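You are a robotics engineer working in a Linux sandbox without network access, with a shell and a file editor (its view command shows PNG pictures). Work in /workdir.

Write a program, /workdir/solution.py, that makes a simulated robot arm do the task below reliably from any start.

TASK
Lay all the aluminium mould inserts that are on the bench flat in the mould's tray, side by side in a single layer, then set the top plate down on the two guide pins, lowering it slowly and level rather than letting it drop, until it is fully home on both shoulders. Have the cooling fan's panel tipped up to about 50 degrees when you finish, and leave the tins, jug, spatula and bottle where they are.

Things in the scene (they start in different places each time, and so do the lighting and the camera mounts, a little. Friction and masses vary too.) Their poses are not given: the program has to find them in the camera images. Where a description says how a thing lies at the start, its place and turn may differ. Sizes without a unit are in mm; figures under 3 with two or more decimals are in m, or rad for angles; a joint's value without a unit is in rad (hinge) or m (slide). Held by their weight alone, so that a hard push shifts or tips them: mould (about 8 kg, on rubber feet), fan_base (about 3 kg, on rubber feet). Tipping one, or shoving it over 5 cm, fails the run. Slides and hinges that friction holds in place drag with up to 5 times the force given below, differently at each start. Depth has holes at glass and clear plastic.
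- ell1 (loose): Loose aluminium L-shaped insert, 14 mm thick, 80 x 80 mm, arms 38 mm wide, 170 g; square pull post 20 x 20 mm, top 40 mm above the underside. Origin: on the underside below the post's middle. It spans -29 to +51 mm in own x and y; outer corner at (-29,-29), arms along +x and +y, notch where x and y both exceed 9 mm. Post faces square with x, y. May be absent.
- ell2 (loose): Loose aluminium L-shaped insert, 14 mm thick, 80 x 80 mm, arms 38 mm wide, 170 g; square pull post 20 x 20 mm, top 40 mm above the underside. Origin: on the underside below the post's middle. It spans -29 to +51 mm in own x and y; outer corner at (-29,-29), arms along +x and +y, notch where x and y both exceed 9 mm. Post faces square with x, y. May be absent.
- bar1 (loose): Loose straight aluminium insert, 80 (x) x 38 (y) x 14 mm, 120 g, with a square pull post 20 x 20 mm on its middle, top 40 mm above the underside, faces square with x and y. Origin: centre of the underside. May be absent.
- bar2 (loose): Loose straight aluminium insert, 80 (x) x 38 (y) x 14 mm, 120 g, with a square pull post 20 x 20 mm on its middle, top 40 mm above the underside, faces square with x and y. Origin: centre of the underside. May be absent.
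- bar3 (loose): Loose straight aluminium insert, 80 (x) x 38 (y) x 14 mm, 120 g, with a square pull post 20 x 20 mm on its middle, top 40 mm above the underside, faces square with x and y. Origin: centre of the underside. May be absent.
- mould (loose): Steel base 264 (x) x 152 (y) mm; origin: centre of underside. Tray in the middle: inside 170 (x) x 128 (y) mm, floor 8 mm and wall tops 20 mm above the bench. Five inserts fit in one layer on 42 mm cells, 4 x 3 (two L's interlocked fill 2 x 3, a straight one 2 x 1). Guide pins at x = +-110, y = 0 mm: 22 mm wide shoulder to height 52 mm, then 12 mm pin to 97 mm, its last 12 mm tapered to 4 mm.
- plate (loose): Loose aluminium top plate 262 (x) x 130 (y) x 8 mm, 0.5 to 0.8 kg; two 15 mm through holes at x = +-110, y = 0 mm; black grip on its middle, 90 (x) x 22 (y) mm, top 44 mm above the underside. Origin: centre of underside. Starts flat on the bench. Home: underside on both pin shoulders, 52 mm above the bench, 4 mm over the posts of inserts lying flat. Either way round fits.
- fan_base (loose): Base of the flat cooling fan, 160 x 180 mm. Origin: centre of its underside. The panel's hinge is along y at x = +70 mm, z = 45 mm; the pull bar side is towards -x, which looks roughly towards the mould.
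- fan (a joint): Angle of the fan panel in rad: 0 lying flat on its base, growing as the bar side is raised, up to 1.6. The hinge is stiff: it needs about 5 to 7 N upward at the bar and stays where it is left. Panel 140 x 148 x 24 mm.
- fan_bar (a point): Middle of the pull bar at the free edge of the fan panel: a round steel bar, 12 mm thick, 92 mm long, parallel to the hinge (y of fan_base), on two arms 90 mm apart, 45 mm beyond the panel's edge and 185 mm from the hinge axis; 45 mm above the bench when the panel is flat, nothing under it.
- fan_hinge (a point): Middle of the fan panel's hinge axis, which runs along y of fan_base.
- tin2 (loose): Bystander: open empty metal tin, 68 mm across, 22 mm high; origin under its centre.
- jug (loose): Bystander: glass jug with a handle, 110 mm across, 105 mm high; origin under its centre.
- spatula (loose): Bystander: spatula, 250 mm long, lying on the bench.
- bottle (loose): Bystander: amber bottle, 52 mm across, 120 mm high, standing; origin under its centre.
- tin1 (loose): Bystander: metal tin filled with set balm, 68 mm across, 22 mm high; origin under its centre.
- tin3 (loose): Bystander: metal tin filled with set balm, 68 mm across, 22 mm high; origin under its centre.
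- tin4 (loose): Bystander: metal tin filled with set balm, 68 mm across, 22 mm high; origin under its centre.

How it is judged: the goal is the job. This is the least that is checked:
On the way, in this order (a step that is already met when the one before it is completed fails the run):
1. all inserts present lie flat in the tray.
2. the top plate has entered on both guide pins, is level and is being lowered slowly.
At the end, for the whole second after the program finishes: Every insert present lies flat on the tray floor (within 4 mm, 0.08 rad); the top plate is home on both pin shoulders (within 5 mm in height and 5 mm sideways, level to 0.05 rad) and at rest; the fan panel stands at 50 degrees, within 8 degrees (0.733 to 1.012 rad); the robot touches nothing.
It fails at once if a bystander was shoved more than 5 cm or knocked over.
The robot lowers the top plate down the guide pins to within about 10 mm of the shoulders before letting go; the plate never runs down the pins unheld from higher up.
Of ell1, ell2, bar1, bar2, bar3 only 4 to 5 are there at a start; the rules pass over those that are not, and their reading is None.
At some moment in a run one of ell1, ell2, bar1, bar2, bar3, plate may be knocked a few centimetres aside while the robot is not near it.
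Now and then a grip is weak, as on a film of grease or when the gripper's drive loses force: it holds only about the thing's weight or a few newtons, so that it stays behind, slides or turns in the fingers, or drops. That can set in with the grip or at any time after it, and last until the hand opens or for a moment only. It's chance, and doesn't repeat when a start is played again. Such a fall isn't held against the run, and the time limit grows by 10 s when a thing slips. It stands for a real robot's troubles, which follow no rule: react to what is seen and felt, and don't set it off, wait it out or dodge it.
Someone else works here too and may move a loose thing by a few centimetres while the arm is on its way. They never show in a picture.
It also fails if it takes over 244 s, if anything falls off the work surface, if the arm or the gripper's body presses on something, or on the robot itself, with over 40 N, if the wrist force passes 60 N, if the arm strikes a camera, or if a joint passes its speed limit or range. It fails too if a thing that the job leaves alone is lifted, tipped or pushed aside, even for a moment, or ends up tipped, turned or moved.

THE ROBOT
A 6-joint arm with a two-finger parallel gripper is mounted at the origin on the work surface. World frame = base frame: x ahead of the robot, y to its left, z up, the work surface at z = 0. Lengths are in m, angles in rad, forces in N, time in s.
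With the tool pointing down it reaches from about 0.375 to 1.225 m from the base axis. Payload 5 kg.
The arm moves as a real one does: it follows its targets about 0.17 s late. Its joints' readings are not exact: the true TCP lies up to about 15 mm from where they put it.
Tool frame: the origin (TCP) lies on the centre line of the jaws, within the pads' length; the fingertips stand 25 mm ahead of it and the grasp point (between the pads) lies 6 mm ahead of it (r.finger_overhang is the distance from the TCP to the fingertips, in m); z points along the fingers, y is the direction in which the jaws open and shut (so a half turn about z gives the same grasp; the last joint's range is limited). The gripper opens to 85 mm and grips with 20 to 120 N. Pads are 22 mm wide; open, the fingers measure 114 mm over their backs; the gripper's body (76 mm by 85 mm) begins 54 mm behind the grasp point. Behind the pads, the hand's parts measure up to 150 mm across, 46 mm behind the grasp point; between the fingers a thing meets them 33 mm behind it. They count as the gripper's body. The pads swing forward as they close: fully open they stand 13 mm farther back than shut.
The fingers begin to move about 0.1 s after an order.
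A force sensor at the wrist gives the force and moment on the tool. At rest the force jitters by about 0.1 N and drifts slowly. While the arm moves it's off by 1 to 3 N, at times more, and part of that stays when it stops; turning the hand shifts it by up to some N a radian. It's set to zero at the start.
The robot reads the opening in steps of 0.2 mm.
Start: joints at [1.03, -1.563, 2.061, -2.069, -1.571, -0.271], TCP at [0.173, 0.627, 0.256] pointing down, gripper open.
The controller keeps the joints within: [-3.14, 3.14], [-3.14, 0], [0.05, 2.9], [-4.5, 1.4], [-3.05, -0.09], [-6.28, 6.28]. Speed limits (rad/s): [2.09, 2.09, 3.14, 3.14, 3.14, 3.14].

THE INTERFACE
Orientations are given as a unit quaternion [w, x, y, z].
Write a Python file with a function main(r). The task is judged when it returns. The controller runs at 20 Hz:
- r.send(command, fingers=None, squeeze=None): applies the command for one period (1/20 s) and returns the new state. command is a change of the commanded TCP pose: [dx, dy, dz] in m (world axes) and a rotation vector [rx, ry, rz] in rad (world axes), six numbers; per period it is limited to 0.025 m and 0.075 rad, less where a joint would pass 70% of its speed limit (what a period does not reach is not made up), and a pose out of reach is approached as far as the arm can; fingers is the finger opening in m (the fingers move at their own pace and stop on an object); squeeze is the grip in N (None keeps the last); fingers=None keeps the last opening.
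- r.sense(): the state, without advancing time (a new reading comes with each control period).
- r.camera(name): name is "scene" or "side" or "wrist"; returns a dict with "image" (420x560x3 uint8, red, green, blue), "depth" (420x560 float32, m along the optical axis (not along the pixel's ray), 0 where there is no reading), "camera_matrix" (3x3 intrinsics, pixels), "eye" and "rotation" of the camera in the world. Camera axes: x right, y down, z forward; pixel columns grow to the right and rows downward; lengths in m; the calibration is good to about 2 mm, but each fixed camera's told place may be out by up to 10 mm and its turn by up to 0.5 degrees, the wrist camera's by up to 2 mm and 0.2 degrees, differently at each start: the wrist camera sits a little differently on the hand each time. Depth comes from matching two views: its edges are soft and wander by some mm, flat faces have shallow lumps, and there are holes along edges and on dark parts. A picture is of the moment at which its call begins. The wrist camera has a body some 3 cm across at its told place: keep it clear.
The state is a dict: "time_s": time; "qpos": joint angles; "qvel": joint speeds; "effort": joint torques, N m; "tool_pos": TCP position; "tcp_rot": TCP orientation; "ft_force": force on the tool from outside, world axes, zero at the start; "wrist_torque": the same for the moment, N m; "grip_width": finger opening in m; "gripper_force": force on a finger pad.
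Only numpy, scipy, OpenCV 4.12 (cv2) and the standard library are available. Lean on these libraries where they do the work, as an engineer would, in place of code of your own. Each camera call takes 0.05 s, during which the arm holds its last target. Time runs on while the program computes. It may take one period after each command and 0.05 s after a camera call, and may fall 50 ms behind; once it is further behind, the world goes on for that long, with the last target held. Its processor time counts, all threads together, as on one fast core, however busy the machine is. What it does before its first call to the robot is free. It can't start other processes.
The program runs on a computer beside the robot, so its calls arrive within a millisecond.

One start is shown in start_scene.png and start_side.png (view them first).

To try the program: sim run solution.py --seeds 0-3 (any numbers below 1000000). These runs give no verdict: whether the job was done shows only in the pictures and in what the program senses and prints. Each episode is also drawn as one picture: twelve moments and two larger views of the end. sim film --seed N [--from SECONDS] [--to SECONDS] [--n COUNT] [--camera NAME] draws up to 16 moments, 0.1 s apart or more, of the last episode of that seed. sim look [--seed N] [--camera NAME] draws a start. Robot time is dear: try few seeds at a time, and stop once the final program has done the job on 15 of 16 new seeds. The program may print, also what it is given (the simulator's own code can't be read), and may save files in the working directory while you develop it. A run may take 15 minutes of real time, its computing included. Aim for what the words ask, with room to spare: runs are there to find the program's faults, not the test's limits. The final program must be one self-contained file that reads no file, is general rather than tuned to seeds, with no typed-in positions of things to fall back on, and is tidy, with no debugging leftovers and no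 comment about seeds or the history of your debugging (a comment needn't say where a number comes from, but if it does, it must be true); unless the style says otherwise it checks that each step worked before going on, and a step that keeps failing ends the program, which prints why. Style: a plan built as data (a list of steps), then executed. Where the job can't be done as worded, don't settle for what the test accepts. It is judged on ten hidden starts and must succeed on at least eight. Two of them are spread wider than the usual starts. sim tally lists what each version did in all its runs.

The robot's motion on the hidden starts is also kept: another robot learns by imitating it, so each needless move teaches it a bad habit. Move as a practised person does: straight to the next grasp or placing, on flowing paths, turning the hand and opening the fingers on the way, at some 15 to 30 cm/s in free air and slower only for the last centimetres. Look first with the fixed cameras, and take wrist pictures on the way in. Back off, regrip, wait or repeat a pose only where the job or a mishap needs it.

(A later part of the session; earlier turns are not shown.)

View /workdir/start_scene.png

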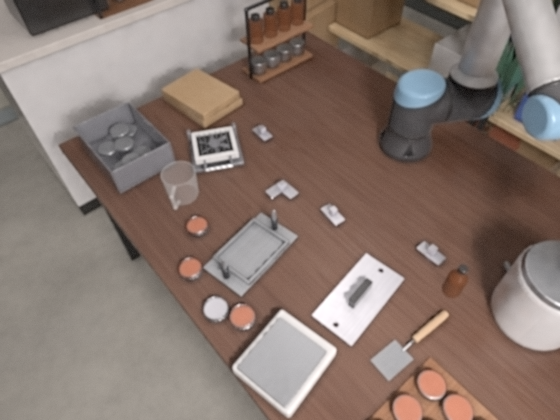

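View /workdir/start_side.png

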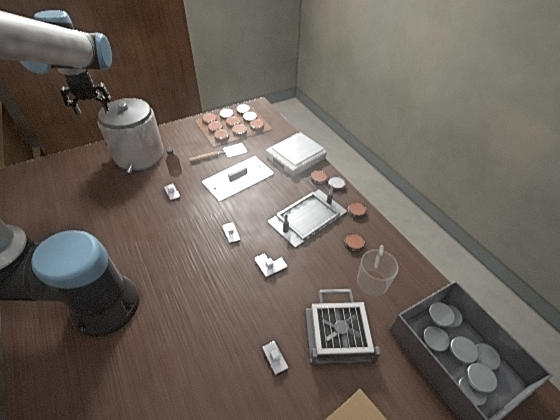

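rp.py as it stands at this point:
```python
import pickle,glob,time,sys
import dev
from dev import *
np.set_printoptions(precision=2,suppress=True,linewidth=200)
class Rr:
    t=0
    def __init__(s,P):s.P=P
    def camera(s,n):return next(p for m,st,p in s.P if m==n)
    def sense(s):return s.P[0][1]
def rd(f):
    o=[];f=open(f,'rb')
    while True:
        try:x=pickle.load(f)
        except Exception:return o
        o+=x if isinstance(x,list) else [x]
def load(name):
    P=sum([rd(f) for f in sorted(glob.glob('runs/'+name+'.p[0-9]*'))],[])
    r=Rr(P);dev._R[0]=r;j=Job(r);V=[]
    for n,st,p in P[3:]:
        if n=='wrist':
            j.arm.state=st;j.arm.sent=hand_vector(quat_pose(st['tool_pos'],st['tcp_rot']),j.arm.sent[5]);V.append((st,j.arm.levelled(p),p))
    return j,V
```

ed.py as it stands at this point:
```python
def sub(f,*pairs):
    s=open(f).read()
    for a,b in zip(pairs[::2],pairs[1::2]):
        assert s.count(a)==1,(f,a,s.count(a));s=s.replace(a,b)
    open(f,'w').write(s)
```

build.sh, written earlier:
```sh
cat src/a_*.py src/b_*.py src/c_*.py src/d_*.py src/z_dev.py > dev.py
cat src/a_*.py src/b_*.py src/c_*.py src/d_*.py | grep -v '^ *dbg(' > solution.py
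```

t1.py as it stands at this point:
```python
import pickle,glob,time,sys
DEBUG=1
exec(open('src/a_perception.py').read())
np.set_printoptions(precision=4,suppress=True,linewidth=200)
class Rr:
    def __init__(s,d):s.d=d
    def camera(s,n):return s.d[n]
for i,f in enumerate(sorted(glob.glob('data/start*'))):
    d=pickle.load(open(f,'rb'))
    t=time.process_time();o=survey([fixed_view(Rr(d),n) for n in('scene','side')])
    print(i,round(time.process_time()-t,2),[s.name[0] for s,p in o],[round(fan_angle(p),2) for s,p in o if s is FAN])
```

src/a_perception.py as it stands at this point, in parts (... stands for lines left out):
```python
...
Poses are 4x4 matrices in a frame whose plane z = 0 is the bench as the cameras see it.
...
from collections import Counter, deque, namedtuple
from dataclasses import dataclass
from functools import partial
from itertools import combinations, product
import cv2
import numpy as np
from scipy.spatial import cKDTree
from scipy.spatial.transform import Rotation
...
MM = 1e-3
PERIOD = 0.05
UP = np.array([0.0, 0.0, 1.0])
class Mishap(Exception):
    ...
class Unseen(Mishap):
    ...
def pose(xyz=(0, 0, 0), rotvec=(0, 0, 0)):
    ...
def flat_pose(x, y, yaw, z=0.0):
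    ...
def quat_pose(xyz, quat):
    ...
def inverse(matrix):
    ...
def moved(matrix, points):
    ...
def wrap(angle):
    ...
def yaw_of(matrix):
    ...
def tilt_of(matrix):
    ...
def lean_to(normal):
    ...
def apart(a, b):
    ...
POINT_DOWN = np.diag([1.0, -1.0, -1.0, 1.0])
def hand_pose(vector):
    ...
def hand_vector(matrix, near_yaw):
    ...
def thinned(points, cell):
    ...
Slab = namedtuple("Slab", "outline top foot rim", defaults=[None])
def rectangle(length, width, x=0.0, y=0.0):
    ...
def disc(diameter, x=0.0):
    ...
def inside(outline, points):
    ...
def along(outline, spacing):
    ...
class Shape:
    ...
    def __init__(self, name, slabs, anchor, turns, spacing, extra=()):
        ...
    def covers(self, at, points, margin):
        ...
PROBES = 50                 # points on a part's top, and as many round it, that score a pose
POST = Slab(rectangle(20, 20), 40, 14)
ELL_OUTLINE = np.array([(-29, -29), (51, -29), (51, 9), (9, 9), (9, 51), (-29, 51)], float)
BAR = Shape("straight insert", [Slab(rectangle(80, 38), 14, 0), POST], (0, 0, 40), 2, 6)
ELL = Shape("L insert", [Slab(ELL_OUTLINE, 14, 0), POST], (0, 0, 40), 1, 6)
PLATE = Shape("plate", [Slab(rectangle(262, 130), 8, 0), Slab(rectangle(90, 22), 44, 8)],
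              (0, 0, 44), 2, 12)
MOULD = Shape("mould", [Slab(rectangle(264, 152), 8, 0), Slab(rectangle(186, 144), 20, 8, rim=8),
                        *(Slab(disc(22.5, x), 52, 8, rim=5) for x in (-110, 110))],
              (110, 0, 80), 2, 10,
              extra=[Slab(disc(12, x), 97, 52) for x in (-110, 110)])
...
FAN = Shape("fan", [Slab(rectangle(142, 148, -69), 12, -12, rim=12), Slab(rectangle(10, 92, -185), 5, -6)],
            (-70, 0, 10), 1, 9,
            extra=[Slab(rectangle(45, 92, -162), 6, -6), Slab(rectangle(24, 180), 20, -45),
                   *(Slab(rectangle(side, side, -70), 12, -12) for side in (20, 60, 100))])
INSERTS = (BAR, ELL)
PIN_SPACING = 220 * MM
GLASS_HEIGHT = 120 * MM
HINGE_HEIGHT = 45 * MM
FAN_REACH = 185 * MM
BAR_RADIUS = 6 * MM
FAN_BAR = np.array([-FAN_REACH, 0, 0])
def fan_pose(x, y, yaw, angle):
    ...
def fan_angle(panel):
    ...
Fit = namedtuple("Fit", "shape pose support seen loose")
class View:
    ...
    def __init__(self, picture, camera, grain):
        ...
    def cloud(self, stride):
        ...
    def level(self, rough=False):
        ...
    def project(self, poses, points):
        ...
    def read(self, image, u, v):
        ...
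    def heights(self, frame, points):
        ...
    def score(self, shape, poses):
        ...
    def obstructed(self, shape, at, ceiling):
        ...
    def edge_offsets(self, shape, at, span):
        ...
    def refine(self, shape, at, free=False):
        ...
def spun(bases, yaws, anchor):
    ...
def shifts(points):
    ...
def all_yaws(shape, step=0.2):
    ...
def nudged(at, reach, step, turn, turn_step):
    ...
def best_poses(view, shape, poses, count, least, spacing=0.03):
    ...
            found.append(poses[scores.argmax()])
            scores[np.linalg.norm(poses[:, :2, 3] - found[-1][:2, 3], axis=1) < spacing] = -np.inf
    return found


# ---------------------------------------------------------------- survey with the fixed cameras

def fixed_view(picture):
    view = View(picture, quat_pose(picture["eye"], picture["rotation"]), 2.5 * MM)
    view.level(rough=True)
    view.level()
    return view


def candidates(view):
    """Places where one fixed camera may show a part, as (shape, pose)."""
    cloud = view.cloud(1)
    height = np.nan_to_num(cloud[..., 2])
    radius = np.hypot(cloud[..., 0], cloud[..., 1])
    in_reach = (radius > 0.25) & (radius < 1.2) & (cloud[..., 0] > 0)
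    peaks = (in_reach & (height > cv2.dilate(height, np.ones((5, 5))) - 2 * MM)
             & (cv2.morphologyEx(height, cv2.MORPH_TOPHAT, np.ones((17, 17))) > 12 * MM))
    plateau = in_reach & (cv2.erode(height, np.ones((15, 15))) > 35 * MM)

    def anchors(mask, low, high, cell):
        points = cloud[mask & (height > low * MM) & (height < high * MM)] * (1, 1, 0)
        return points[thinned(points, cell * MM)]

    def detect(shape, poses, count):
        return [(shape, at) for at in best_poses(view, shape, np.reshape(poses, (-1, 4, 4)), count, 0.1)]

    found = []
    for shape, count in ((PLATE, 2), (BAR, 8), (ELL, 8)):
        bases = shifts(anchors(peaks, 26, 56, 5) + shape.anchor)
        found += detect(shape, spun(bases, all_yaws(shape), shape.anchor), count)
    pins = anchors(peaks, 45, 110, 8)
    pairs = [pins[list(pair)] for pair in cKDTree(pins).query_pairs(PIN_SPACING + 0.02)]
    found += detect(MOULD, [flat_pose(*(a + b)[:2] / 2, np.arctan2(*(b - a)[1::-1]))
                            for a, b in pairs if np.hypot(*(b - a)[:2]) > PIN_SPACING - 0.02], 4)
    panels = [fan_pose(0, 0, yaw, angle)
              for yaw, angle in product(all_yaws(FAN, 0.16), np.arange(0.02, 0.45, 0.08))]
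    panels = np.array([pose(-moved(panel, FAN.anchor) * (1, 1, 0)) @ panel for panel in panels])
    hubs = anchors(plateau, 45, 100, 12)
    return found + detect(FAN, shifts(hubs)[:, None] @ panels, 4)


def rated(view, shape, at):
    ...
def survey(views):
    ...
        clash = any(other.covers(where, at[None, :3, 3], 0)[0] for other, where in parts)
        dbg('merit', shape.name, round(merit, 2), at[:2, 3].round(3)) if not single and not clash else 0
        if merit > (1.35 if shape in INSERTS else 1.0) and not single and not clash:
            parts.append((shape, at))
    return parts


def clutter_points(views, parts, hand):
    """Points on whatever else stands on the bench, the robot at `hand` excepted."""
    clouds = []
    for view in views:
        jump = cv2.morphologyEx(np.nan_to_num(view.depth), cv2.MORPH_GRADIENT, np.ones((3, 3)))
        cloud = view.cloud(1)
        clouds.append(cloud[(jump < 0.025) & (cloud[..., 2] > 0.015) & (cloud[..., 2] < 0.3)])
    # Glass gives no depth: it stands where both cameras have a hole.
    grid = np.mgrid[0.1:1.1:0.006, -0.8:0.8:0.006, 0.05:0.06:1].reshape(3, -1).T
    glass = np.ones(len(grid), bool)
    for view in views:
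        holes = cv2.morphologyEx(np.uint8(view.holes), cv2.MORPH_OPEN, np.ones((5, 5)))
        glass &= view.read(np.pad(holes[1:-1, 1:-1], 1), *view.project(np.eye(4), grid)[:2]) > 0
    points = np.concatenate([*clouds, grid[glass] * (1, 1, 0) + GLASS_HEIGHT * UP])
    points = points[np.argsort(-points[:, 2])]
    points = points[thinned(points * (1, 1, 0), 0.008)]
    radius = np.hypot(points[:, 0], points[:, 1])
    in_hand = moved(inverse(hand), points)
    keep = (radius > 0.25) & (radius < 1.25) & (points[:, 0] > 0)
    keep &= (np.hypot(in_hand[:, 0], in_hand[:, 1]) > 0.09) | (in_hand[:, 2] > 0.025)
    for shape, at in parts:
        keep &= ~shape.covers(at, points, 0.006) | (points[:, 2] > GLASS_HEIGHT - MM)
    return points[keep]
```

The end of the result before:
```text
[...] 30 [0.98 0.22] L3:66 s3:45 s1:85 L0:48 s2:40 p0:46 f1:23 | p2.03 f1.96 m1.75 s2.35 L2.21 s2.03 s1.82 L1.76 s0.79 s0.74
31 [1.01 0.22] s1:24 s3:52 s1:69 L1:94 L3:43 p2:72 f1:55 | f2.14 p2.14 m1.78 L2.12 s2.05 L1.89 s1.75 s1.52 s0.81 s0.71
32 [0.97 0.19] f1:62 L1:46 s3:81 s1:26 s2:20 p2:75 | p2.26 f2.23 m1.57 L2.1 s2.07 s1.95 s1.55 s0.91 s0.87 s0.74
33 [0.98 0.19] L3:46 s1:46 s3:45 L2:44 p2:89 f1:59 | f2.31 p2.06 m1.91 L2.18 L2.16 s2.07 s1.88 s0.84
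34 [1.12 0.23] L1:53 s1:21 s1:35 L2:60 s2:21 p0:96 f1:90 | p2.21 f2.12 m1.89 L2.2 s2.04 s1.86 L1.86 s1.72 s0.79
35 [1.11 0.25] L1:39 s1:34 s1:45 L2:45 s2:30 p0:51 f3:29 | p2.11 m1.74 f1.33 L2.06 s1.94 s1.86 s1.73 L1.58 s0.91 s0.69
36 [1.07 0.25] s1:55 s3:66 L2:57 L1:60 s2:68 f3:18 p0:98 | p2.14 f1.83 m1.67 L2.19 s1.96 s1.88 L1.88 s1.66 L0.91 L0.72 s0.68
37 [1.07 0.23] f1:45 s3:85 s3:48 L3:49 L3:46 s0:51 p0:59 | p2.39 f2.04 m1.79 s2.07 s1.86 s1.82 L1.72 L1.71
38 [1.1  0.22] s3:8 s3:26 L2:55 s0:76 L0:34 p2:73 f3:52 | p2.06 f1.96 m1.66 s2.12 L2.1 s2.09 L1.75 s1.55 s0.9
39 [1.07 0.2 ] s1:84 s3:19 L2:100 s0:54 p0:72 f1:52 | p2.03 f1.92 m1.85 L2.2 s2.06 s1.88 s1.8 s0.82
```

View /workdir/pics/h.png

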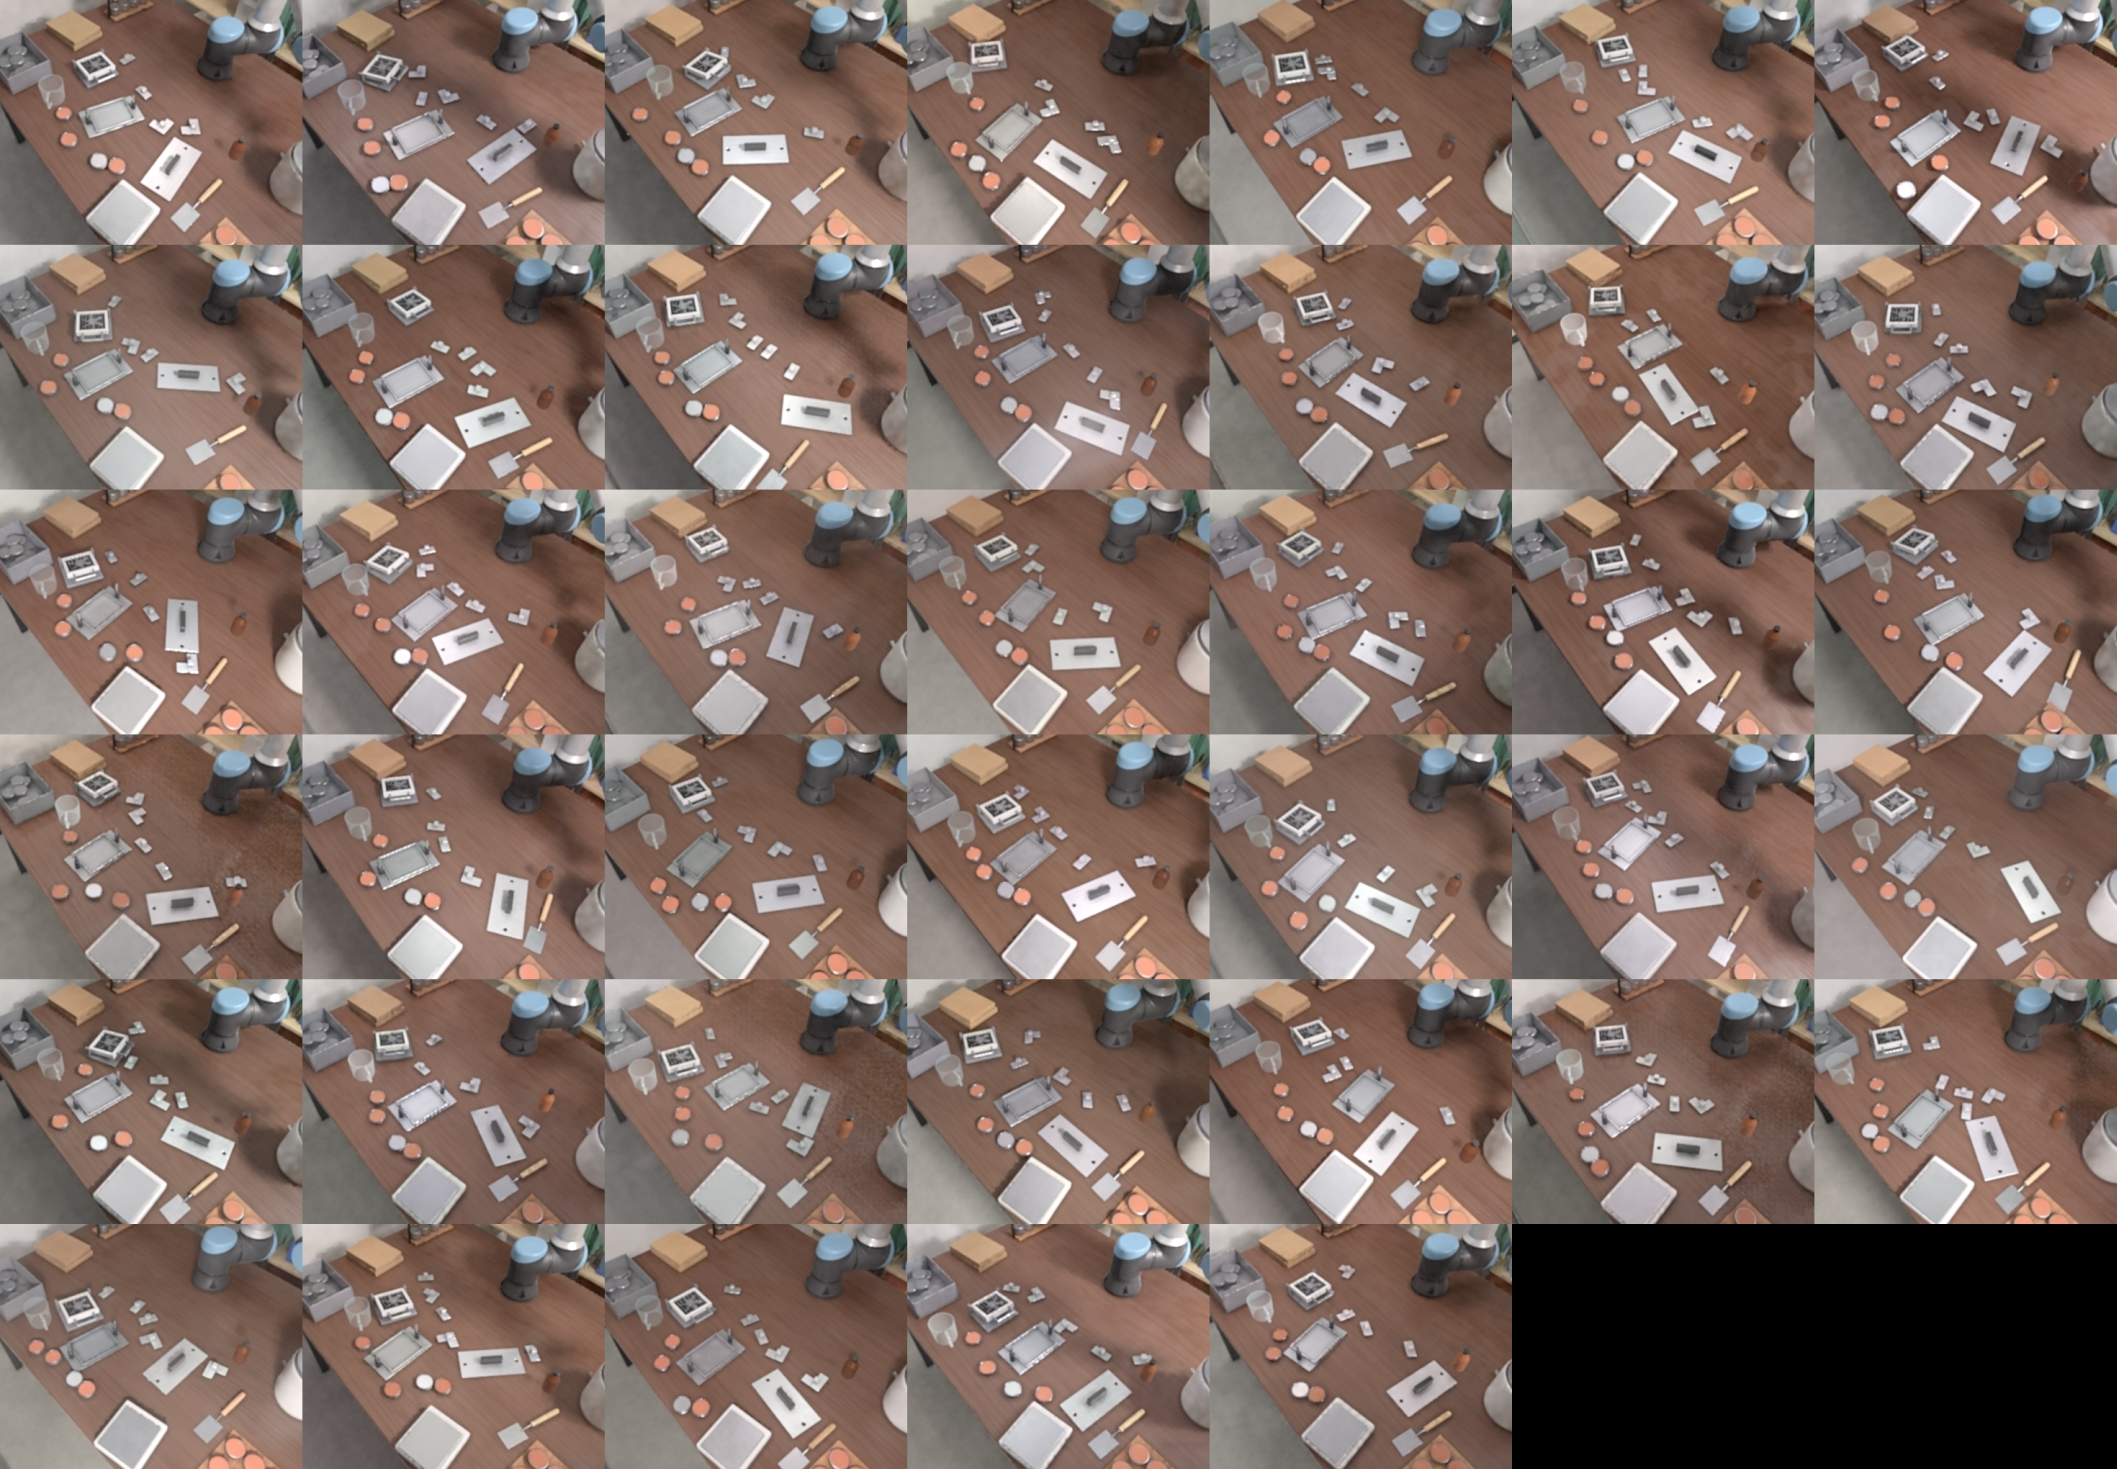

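```bash
cd /workdir; cat > t8.py <<'E'
from rp import *
import re
class R2:
    t=0
    def __init__(s,d):s.d=d
    def camera(s,n):return s.d[n]
    def sense(s):return s.d['s']
fs=sorted(glob.glob('data/start*'));ims=[]
for i in map(int,sys.argv[1:]):
    d=pickle.load(open(fs[i],'rb'));dev._R[0]=R2(d);dev._LOG.clear();j=Job(R2(d));print(i,[l[11:] for l in dev._LOG],fan_angle(j.scene.fan.pose))
    row=[]
    for n in FIXED_CAMERAS:
        v=fixed_view(d[n]);im=cv2.resize(d[n]['image'][...,::-1],None,fx=2,fy=2,interpolation=cv2.INTER_CUBIC)
        for t in j.scene.things:
            u,w,_=v.project(t.pose,t.shape.edges)
            for a,b in zip(u,w):im[int(b*2+.5),int(a*2+.5)]=(0,255,0)
        row.append(im[160:760,240:940] if n=='scene' else im[220:820,240:940])
    m=np.zeros((600,600,3),'u1');P=j.scene.obstacles();P=P[np.argsort(P[:,2])];c0=moved(j.scene.fan.pose,FAN_BAR)
    col=cv2.applyColorMap(np.clip(P[:,2]/.15*255,0,255).astype('u1')[None],cv2.COLORMAP_TURBO)[0]
    for q,c in zip(P-c0,col):cv2.circle(m,(int(q[1]*2000+300),int(q[0]*2000+300)),3,c.tolist(),-1)
    ims.append(np.hstack(row+[m]))
cv2.imwrite('pics/h.png',np.vstack(ims))
E
OMP_NUM_THREADS=1 python3 t8.py 23 28 25 35;  cp pics/h.png pics/h2.png; OMP_NUM_THREADS=1 python3 t8.py 16 17 1
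```

View /workdir/pics/h2.png

View /workdir/pics/h.png

```text
23 ['plate 2.1 [0.55 0.3 ]', 'fan 1.92 [ 0.47 -0.46]', 'mould 1.9 [ 0.69 -0.07]', 'straight insert 2.1 [ 0.32 -0.39]', 'L insert 2.0 [ 0.45 -0.03]', 'L insert 1.9 [0.41 0.13]', 'straight insert 1.54 [ 0.53 -0.25]', 'straight insert 1.5 [0.34 0.3 ]', 'straight insert 0.79 [0.93 0.27]'] 0.04962509257055672
28 ['plate 2.17 [0.52 0.35]', 'fan 2.06 [ 0.51 -0.35]', 'mould 1.79 [ 0.69 -0.09]', 'L insert 2.35 [ 0.27 -0.32]', 'L insert 1.92 [0.5 0.1]', 'straight insert 1.91 [0.42 0.16]', 'straight insert 1.61 [0.42 0.02]', 'straight insert 1.61 [ 0.45 -0.16]', 'straight insert 0.71 [0.76 0.39]'] 0.06696336159352925
25 ['plate 2.13 [0.61 0.3 ]', 'mould 1.75 [ 0.72 -0.02]', 'fan 1.48 [ 0.59 -0.2 ]', 'straight insert 2.15 [ 0.4  -0.29]', 'straight insert 1.85 [ 0.5  -0.06]', 'L insert 1.83 [0.43 0.36]', 'straight insert 1.79 [0.49 0.19]', 'straight insert 1.04 [ 0.47 -0.58]', 'straight insert 0.97 [0.82 0.24]'] -0.059489937676247766
35 ['plate 2.11 [0.52 0.24]', 'mould 1.74 [ 0.7  -0.07]', 'fan 1.33 [ 0.66 -0.2 ]', 'L insert 2.06 [0.42 0.36]', 'straight insert 1.94 [ 0.41 -0.1 ]', 'straight insert 1.86 [ 0.45 -0.28]', 'straight insert 1.73 [ 0.43 -0.01]', 'L insert 1.58 [0.5  0.08]', 'straight insert 0.91 [0.93 0.28]', 'straight insert 0.69 [0.77 0.39]'] -0.054765283200096326
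16 ['plate 2.16 [0.47 0.25]', 'mould 1.94 [0.65 0.03]', 'fan 1.9 [ 0.42 -0.47]', 'L insert 2.03 [ 0.5  -0.14]', 'straight insert 1.74 [0.33 0.34]', 'straight insert 1.63 [0.41 0.05]', 'straight insert 1.4 [ 0.42 -0.06]', 'straight insert 0.86 [0.77 0.37]'] 0.0647875590300028
17 ['plate 2.16 [0.57 0.32]', 'fan 2.04 [ 0.5  -0.43]', 'mould 1.78 [ 0.59 -0.03]', 'straight insert 2.06 [ 0.35 -0.28]', 'straight insert 1.96 [0.53 0.13]', 'L insert 1.9 [0.36 0.23]', 'L insert 1.78 [ 0.42 -0.18]', 'straight insert 1.12 [ 0.33 -0.59]'] 0.16905564727206696
1 ['plate 2.05 [0.47 0.34]', 'fan 2.05 [ 0.58 -0.41]', 'mould 1.8 [0.65 0.04]', 'straight insert 2.09 [0.4  0.19]', 'straight insert 1.98 [ 0.52 -0.1 ]', 'L insert 1.98 [ 0.41 -0.24]', 'L insert 1.97 [ 0.42 -0.03]', 'straight insert 1.49 [0.28 0.33]', 'straight insert 0.83 [0.76 0.39]'] 0.06207145206202797
```

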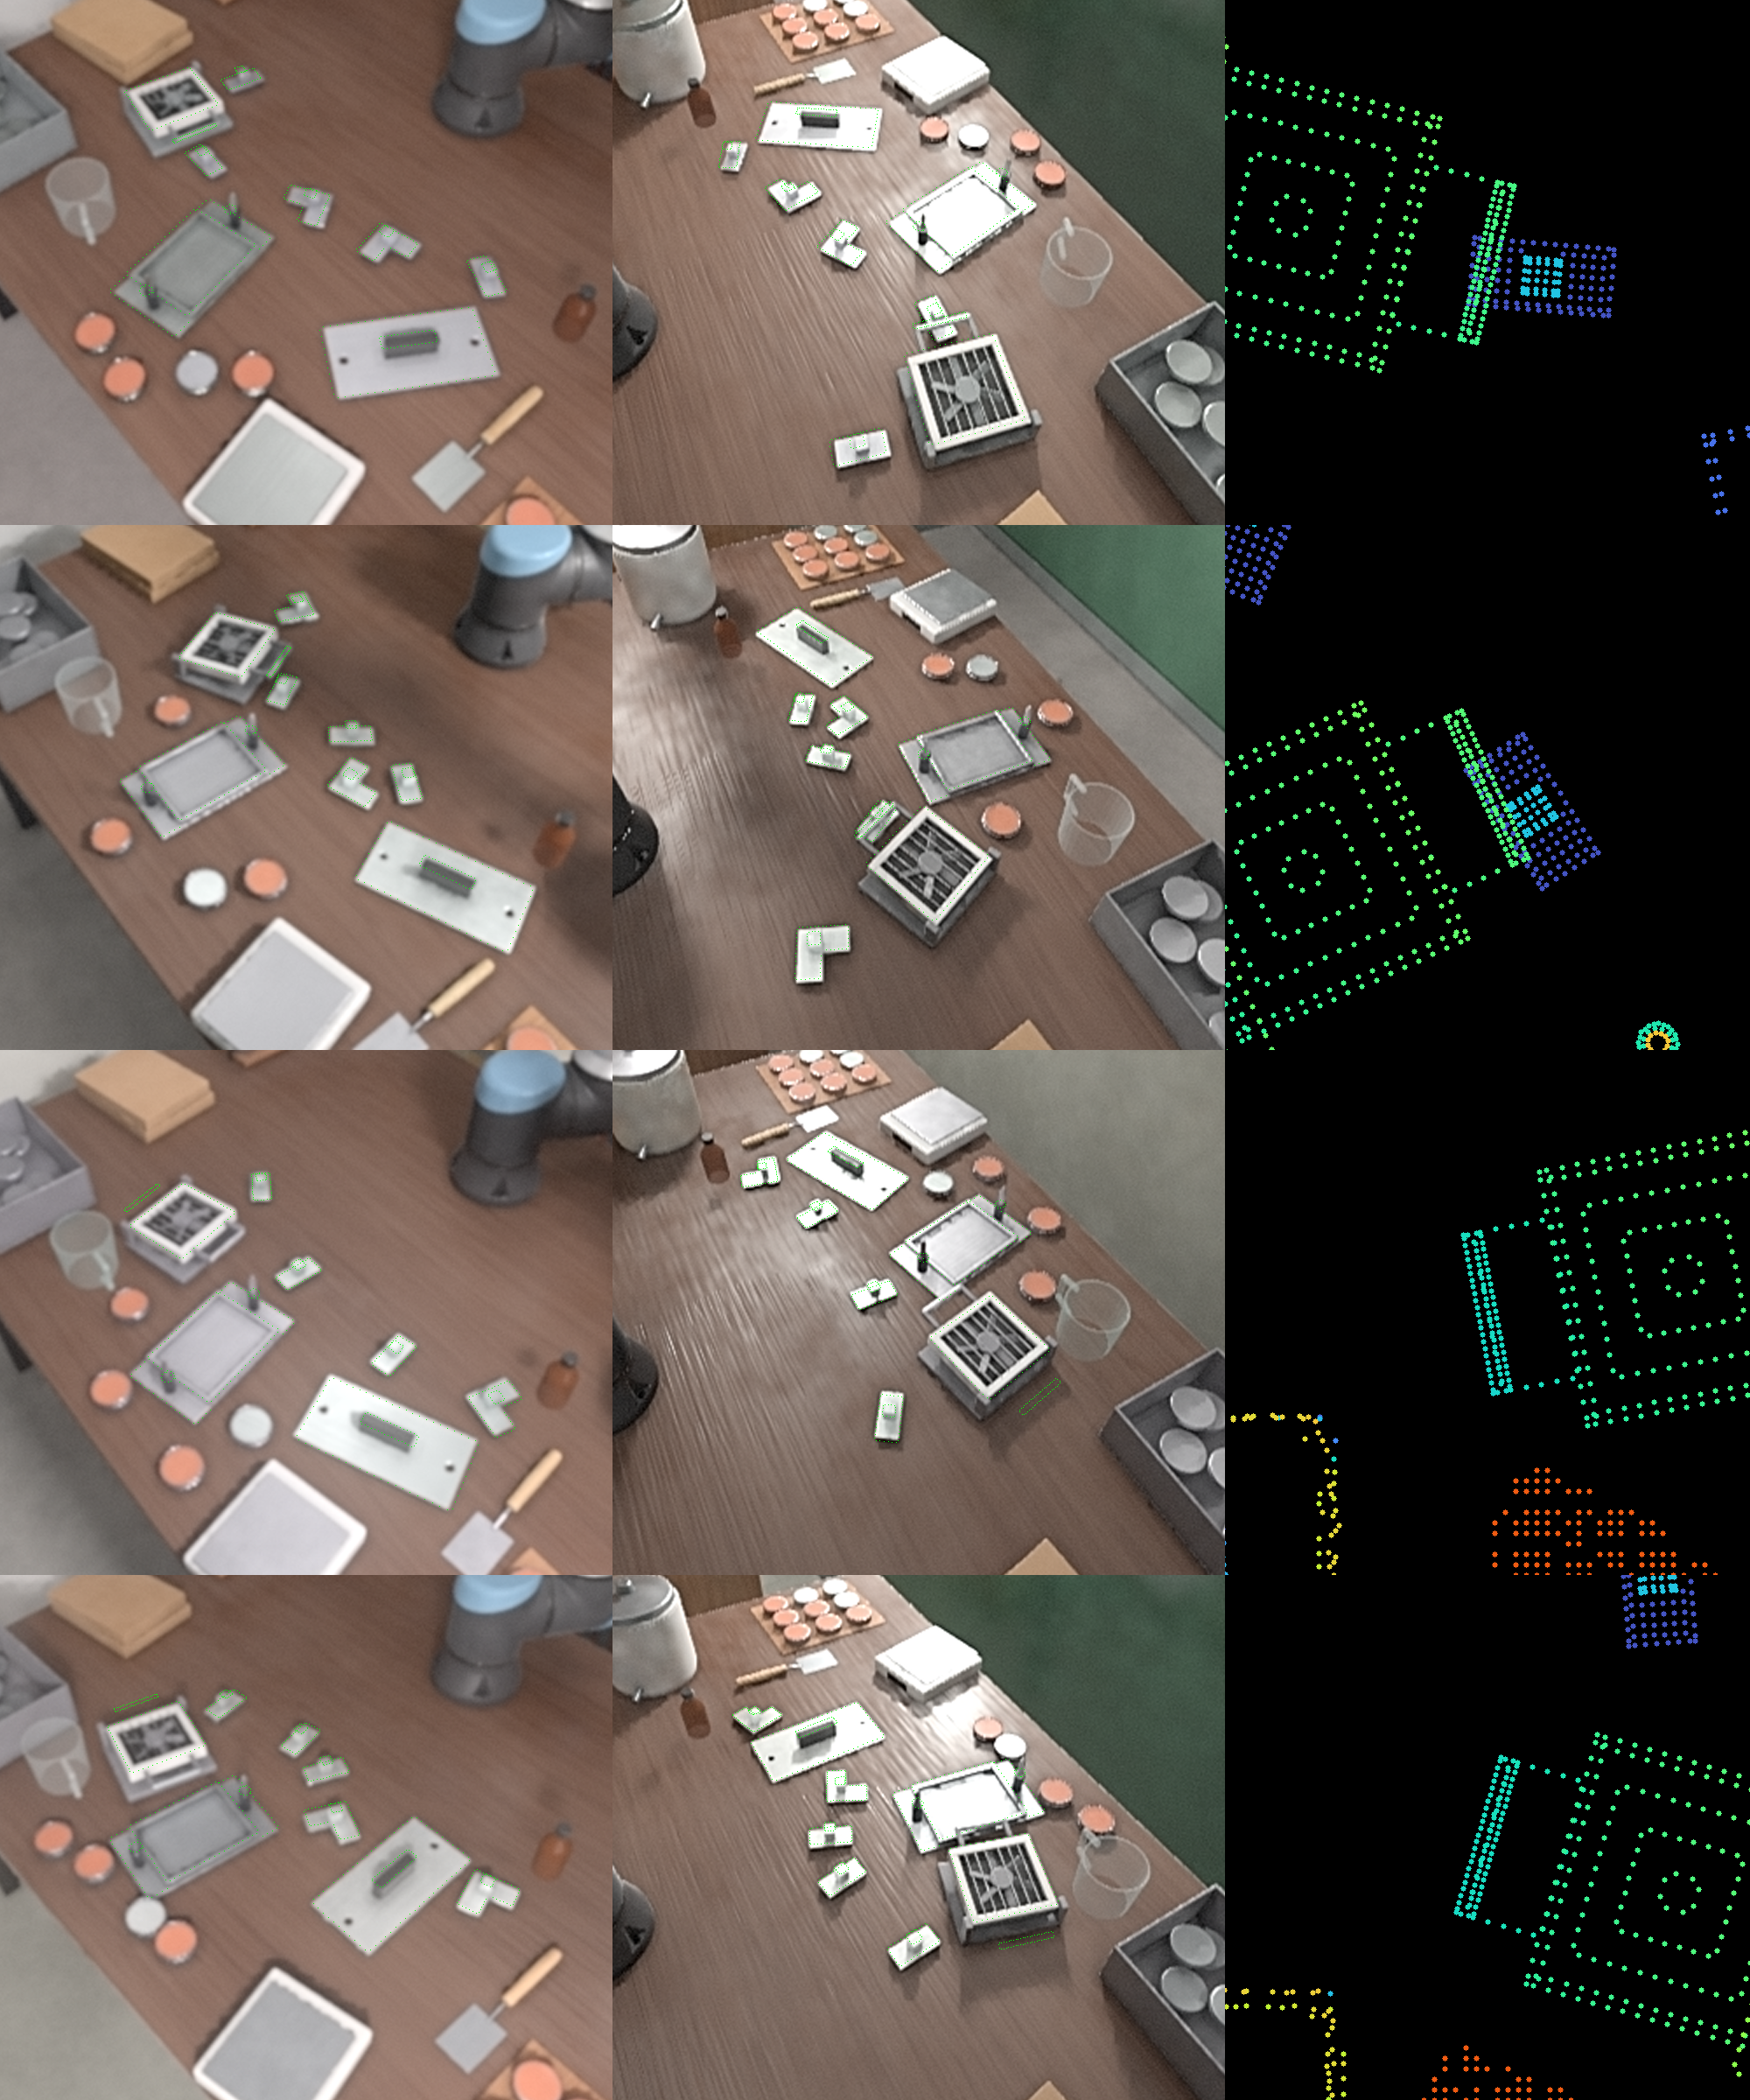

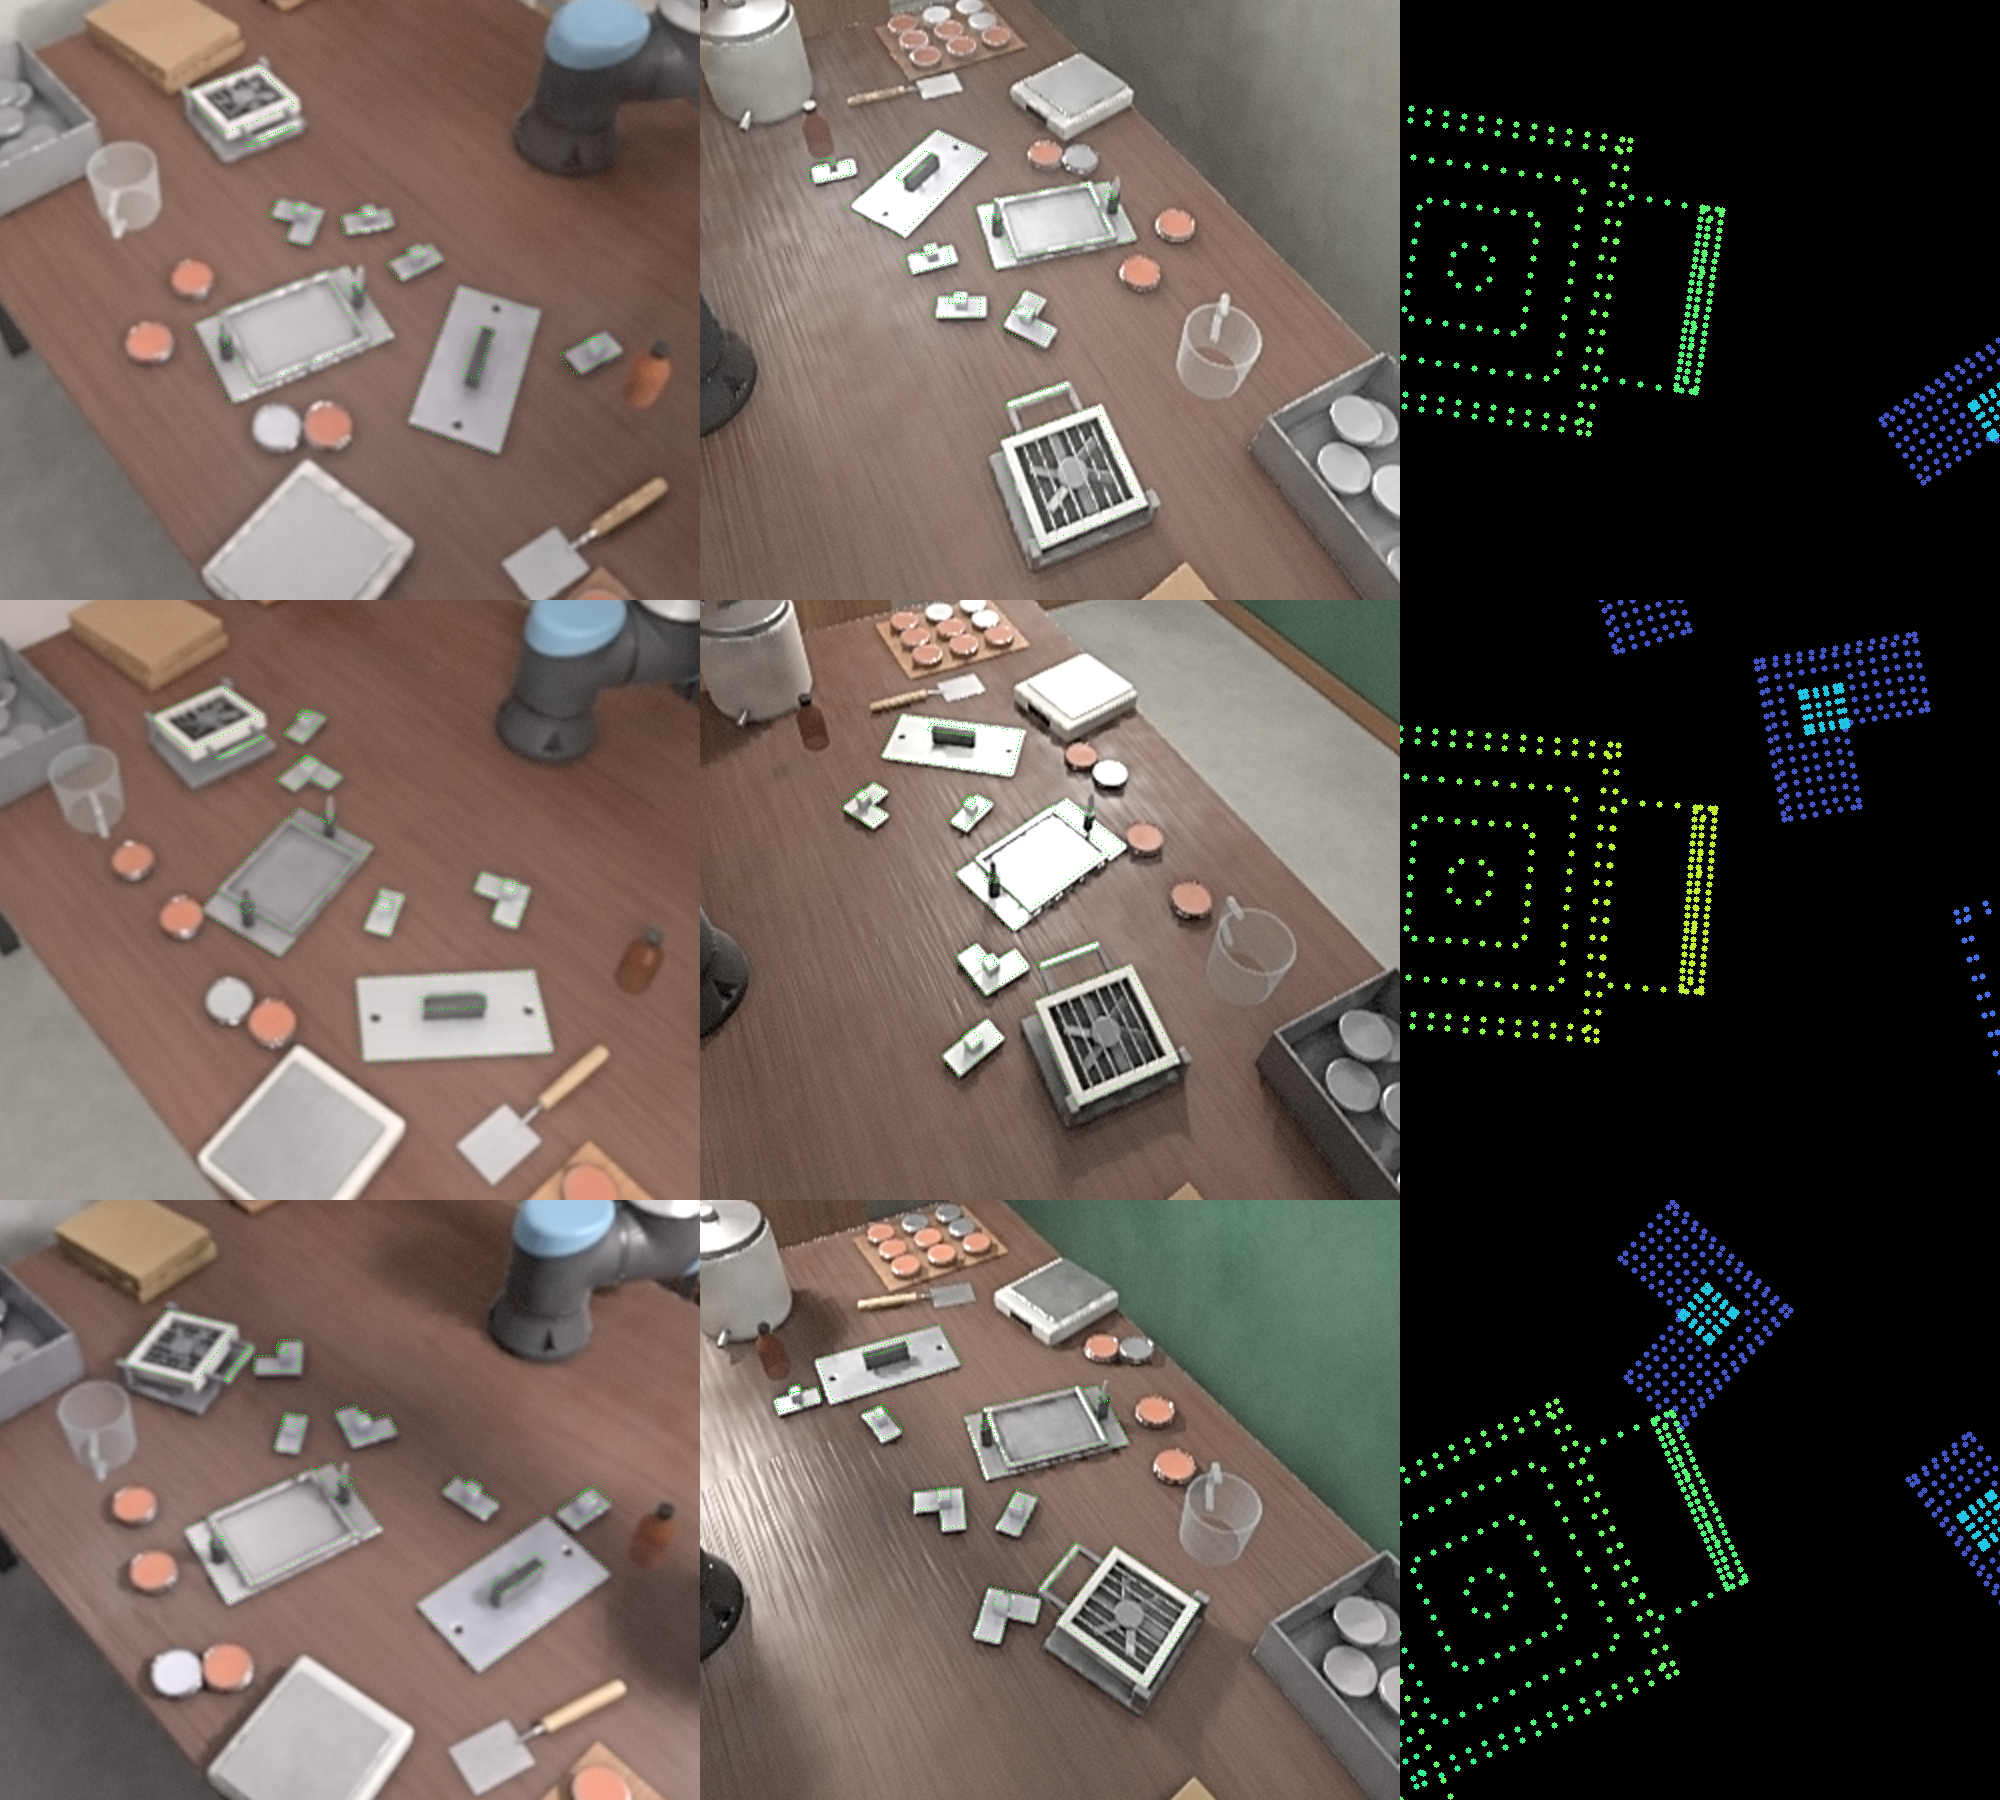

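```bash
cd /workdir; python3 - <<'E'
from ed import sub
s=open('src/a_perception.py').read()
a=s.index('def candidates(');b=s.index('def clutter_points')
s=s[:a]+'''class Landmarks:
    """The places in a fixed view that stand out by their height, from which parts are sought."""

    def __init__(self, view):
        self.view, self.cloud = view, view.cloud(1)
        self.height = height = np.nan_to_num(self.cloud[..., 2])
        radius = np.hypot(self.cloud[..., 0], self.cloud[..., 1])
        in_reach = (radius > 0.25) & (radius < 1.2) & (self.cloud[..., 0] > 0)
        self.raised = in_reach & (cv2.morphologyEx(height, cv2.MORPH_TOPHAT, np.ones((17, 17))) > 12 * MM)
        self.peaks = self.raised & (height > cv2.dilate(height, np.ones((5, 5))) - 2 * MM)
        self.plateau = in_reach & (cv2.erode(height, np.ones((15, 15))) > 35 * MM)

    def places(self, mask, low, high, cell):
        points = self.cloud[mask & (self.height > low * MM) & (self.height < high * MM)] * (1, 1, 0)
        return points[thinned(points, cell * MM)]

    def sightings(self, shape, poses, count):
        """The best of the poses, polished, as (merit, shape, pose)."""
        found = [rated(self.view, shape, at)
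                 for at in best_poses(self.view, shape, np.reshape(poses, (-1, 4, 4)), count, 0.1)]
        return [(merit, shape, at) for merit, at in found if merit is not None and merit > 0.6]

    def moulds(self):
        pins = self.places(self.peaks, 45, 110, 8)
        pairs = [pins[list(pair)] for pair in cKDTree(pins).query_pairs(PIN_SPACING + 0.02)]
        return self.sightings(MOULD, [flat_pose(*(a + b)[:2] / 2, np.arctan2(*(b - a)[1::-1]))
                                      for a, b in pairs if np.hypot(*(b - a)[:2]) > PIN_SPACING - 0.02], 4)

    def plates(self):
        grips = shifts(self.places(self.peaks, 26, 56, 5) + PLATE.anchor)
        return self.sightings(PLATE, spun(grips, all_yaws(PLATE), PLATE.anchor), 3)

    def fans(self, mould):
        """The fan's bar looks roughly towards the mould."""
        hubs = self.places(self.plateau, 45, 100, 12)
        yaws = all_yaws(FAN, 0.15)
        panels = np.array([[fan_pose(0, 0, yaw, angle) for angle in np.arange(0.02, 0.45, 0.08)] for yaw in yaws])
        panels[..., :2, 3] -= panels[..., :2, :3] @ FAN.anchor
        bearings = np.arctan2(*(hubs[:, :2] - mould[:2, 3]).T[::-1])
        hub, turn = np.nonzero(np.abs(wrap(bearings[:, None] - yaws)) < 1.45)
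        return self.sightings(FAN, shifts(hubs[hub])[:, None] @ panels[turn], 8)

    def inserts(self, panel):
        """A post under the fan's bar is no peak, so all that is raised round the bar is tried too."""
        by_bar = np.linalg.norm(self.cloud[..., :2] - moved(panel, FAN_BAR)[:2], axis=2) < 0.08
        posts = shifts(self.places(self.peaks | (self.raised & by_bar), 24, 56, 5) + BAR.anchor)
        return [sighting for shape in INSERTS
                for sighting in self.sightings(shape, spun(posts, all_yaws(shape), shape.anchor), 10)]


def rated(view, shape, at):
    """A rough pose polished in a fixed view, as (merit, pose); the merit is None if it is hidden."""
    if np.mean(view.heights(at, shape.faces) < shape.faces[:, 2] + 0.035) < 0.5:
        return None, at
    nearby = nudged(at, 0.01, 0.004, 0.1, 0.05)
    fit = view.refine(shape, nearby[view.score(shape, nearby).argmax()], free=shape is FAN)
    return view.score(shape, fit.pose[None])[0] + fit.support * min(1, 2 * fit.seen), fit.pose


def ranked(views, sightings):
    """Each view's sightings with the other view's opinion added, as (merit, shape, pose), best first."""
    found = []
    for seen, other in zip(sightings, views[::-1]):
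        for merit, shape, at in seen:
            second = rated(other, shape, at)[0]
            found.append((merit + 0.5 * (merit if second is None else second), shape, at))
    return sorted(found, key=lambda sighting: -sighting[0])


def survey(views):
    """The parts on the bench as (shape, pose). The two views are brought into agreement too."""
    def best(shape, sightings):
        for merit, _, at in ranked(views, sightings)[:1]:
            dbg('merit', shape.name, round(merit, 2), at[:2, 3].round(3))
            if merit > 1:
                return at
        raise Mishap(f"the fixed cameras do not find the {shape.name}")

    marks = [Landmarks(view) for view in views]
    firsts = [[max(found, key=lambda sighting: sighting[0], default=None) for found in (m.moulds(), m.plates())]
              for m in marks]
    gaps = [(a[2] - b[2])[:3, 3] * (1, 1, 0) for a, b in zip(*firsts) if a and b and apart(a[2], b[2]) < 0.035]
    for index, share in enumerate((-0.5, 0.5)):
        shift = pose(share * np.mean(gaps or [np.zeros(3)], axis=0))
        views[index].camera = shift @ views[index].camera
    marks = [Landmarks(view) for view in views]
    mould = best(MOULD, [m.moulds() for m in marks])
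    plate = best(PLATE, [m.plates() for m in marks])
    panel = best(FAN, [m.fans(mould) for m in marks])
    parts = [(MOULD, mould), (PLATE, plate), (FAN, panel)]
    for merit, shape, at in ranked(views, [m.inserts(panel) for m in marks]):
        on_panel = moved(inverse(panel), at[:3, 3])[0] > -0.16 and FAN.covers(panel, at[None, :3, 3], 0)[0]
        on_other = any(other.covers(where, at[None, :3, 3], 0)[0] for other, where in parts if other is not FAN)
        room = sum(other is shape for other, _ in parts) < (3 if shape is BAR else 2)
        dbg('merit', shape.name, round(merit, 2), at[:2, 3].round(3)) if not on_panel and not on_other else 0
        if merit > INSERT_MERIT and room and not on_panel and not on_other:
            parts.append((shape, at))
    return parts


'''+s[b:]
s=s.replace("def fixed_view(picture):","INSERT_MERIT = 1.35\n\n\ndef fixed_view(picture):").replace("with the fixed cameras\n\nINSERT","with the fixed cameras\n\nINSERT")
open('src/a_perception.py','w').write(s)
E
sh build.sh; cp data_old/* data/; cat > t9.py <<'E'
import pickle,glob,time,sys,dev
from dev import *
class R2:t=0
dev._R[0]=R2
D=[pickle.load(open(f,'rb')) for f in sorted(glob.glob('data/start*'))]
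for g in map(float,sys.argv[1:]):
    lo=[];hi=[];F=[];M=[];T=[];N=[]
    for d in D:
        dev._LOG.clear();t=time.process_time();V=[fixed_view(d[n]) for n in FIXED_CAMERAS]
        for v in V:v.grain=g*MM
        o=survey(V);T.append(time.process_time()-t)
        m=[float(l.split('[')[0].split()[-1]) for l in dev._LOG];n=len(o)-3;N.append(n)
        M.append(m[0]);F.append(m[2]);lo.append(m[2+n]);hi.append(m[3+n] if len(m)>3+n else 0)
    print(g,'true',np.sort(lo)[:8],'false',np.sort(hi)[::-1][:8],'fan',np.sort(F)[:5],'mould',np.sort(M)[:4],np.mean(T),''.join(map(str,N)))
E
for g in 2.5 3 3.6 4.2; do OMP_NUM_THREADS=1 python3 t9.py $g & done; wait
```

```text
3.0 true [1.59 1.59 1.62 1.63 1.66 1.7  1.7  1.7 ] false [1.22 1.15 1.12 1.1  1.06 1.05 1.04 1.01] fan [1.83 1.9  1.9  1.98 2.  ] mould [1.69 1.69 1.7  1.73] 1.5547411853653843 5555455545454544455445544545445545455454545544555554
2.5 true [1.43 1.44 1.49 1.5  1.53 1.55 1.57 1.58] false [1.21 1.17 1.16 1.04 1.03 0.99 0.99 0.95] fan [1.72 1.79 1.83 1.87 1.87] mould [1.47 1.49 1.53 1.57] 1.5551100382500005 5555455545454544455445544545445545455454545544555554
3.6 true [1.7  1.72 1.75 1.78 1.79 1.83 1.83 1.83] false [1.46 1.38 1.37 1.36 1.31 1.29 1.26 1.24] fan [2.02 2.03 2.05 2.06 2.1 ] mould [1.83 1.83 1.87 1.9 ] 1.5936028743076922 5555455545454544455445544545445545455454545544555554
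4.2 true [1.67 1.83 1.86 1.91 1.92 1.95 1.95 1.95] false [1.53 1.47 1.42 1.41 1.4  1.27 1.25 1.2 ] fan [2.13 2.13 2.15 2.18 2.21] mould [1.91 1.97 1.99 2.  ] 1.5914032154038462 5555455545454544455445544545445545455454545544555554
```

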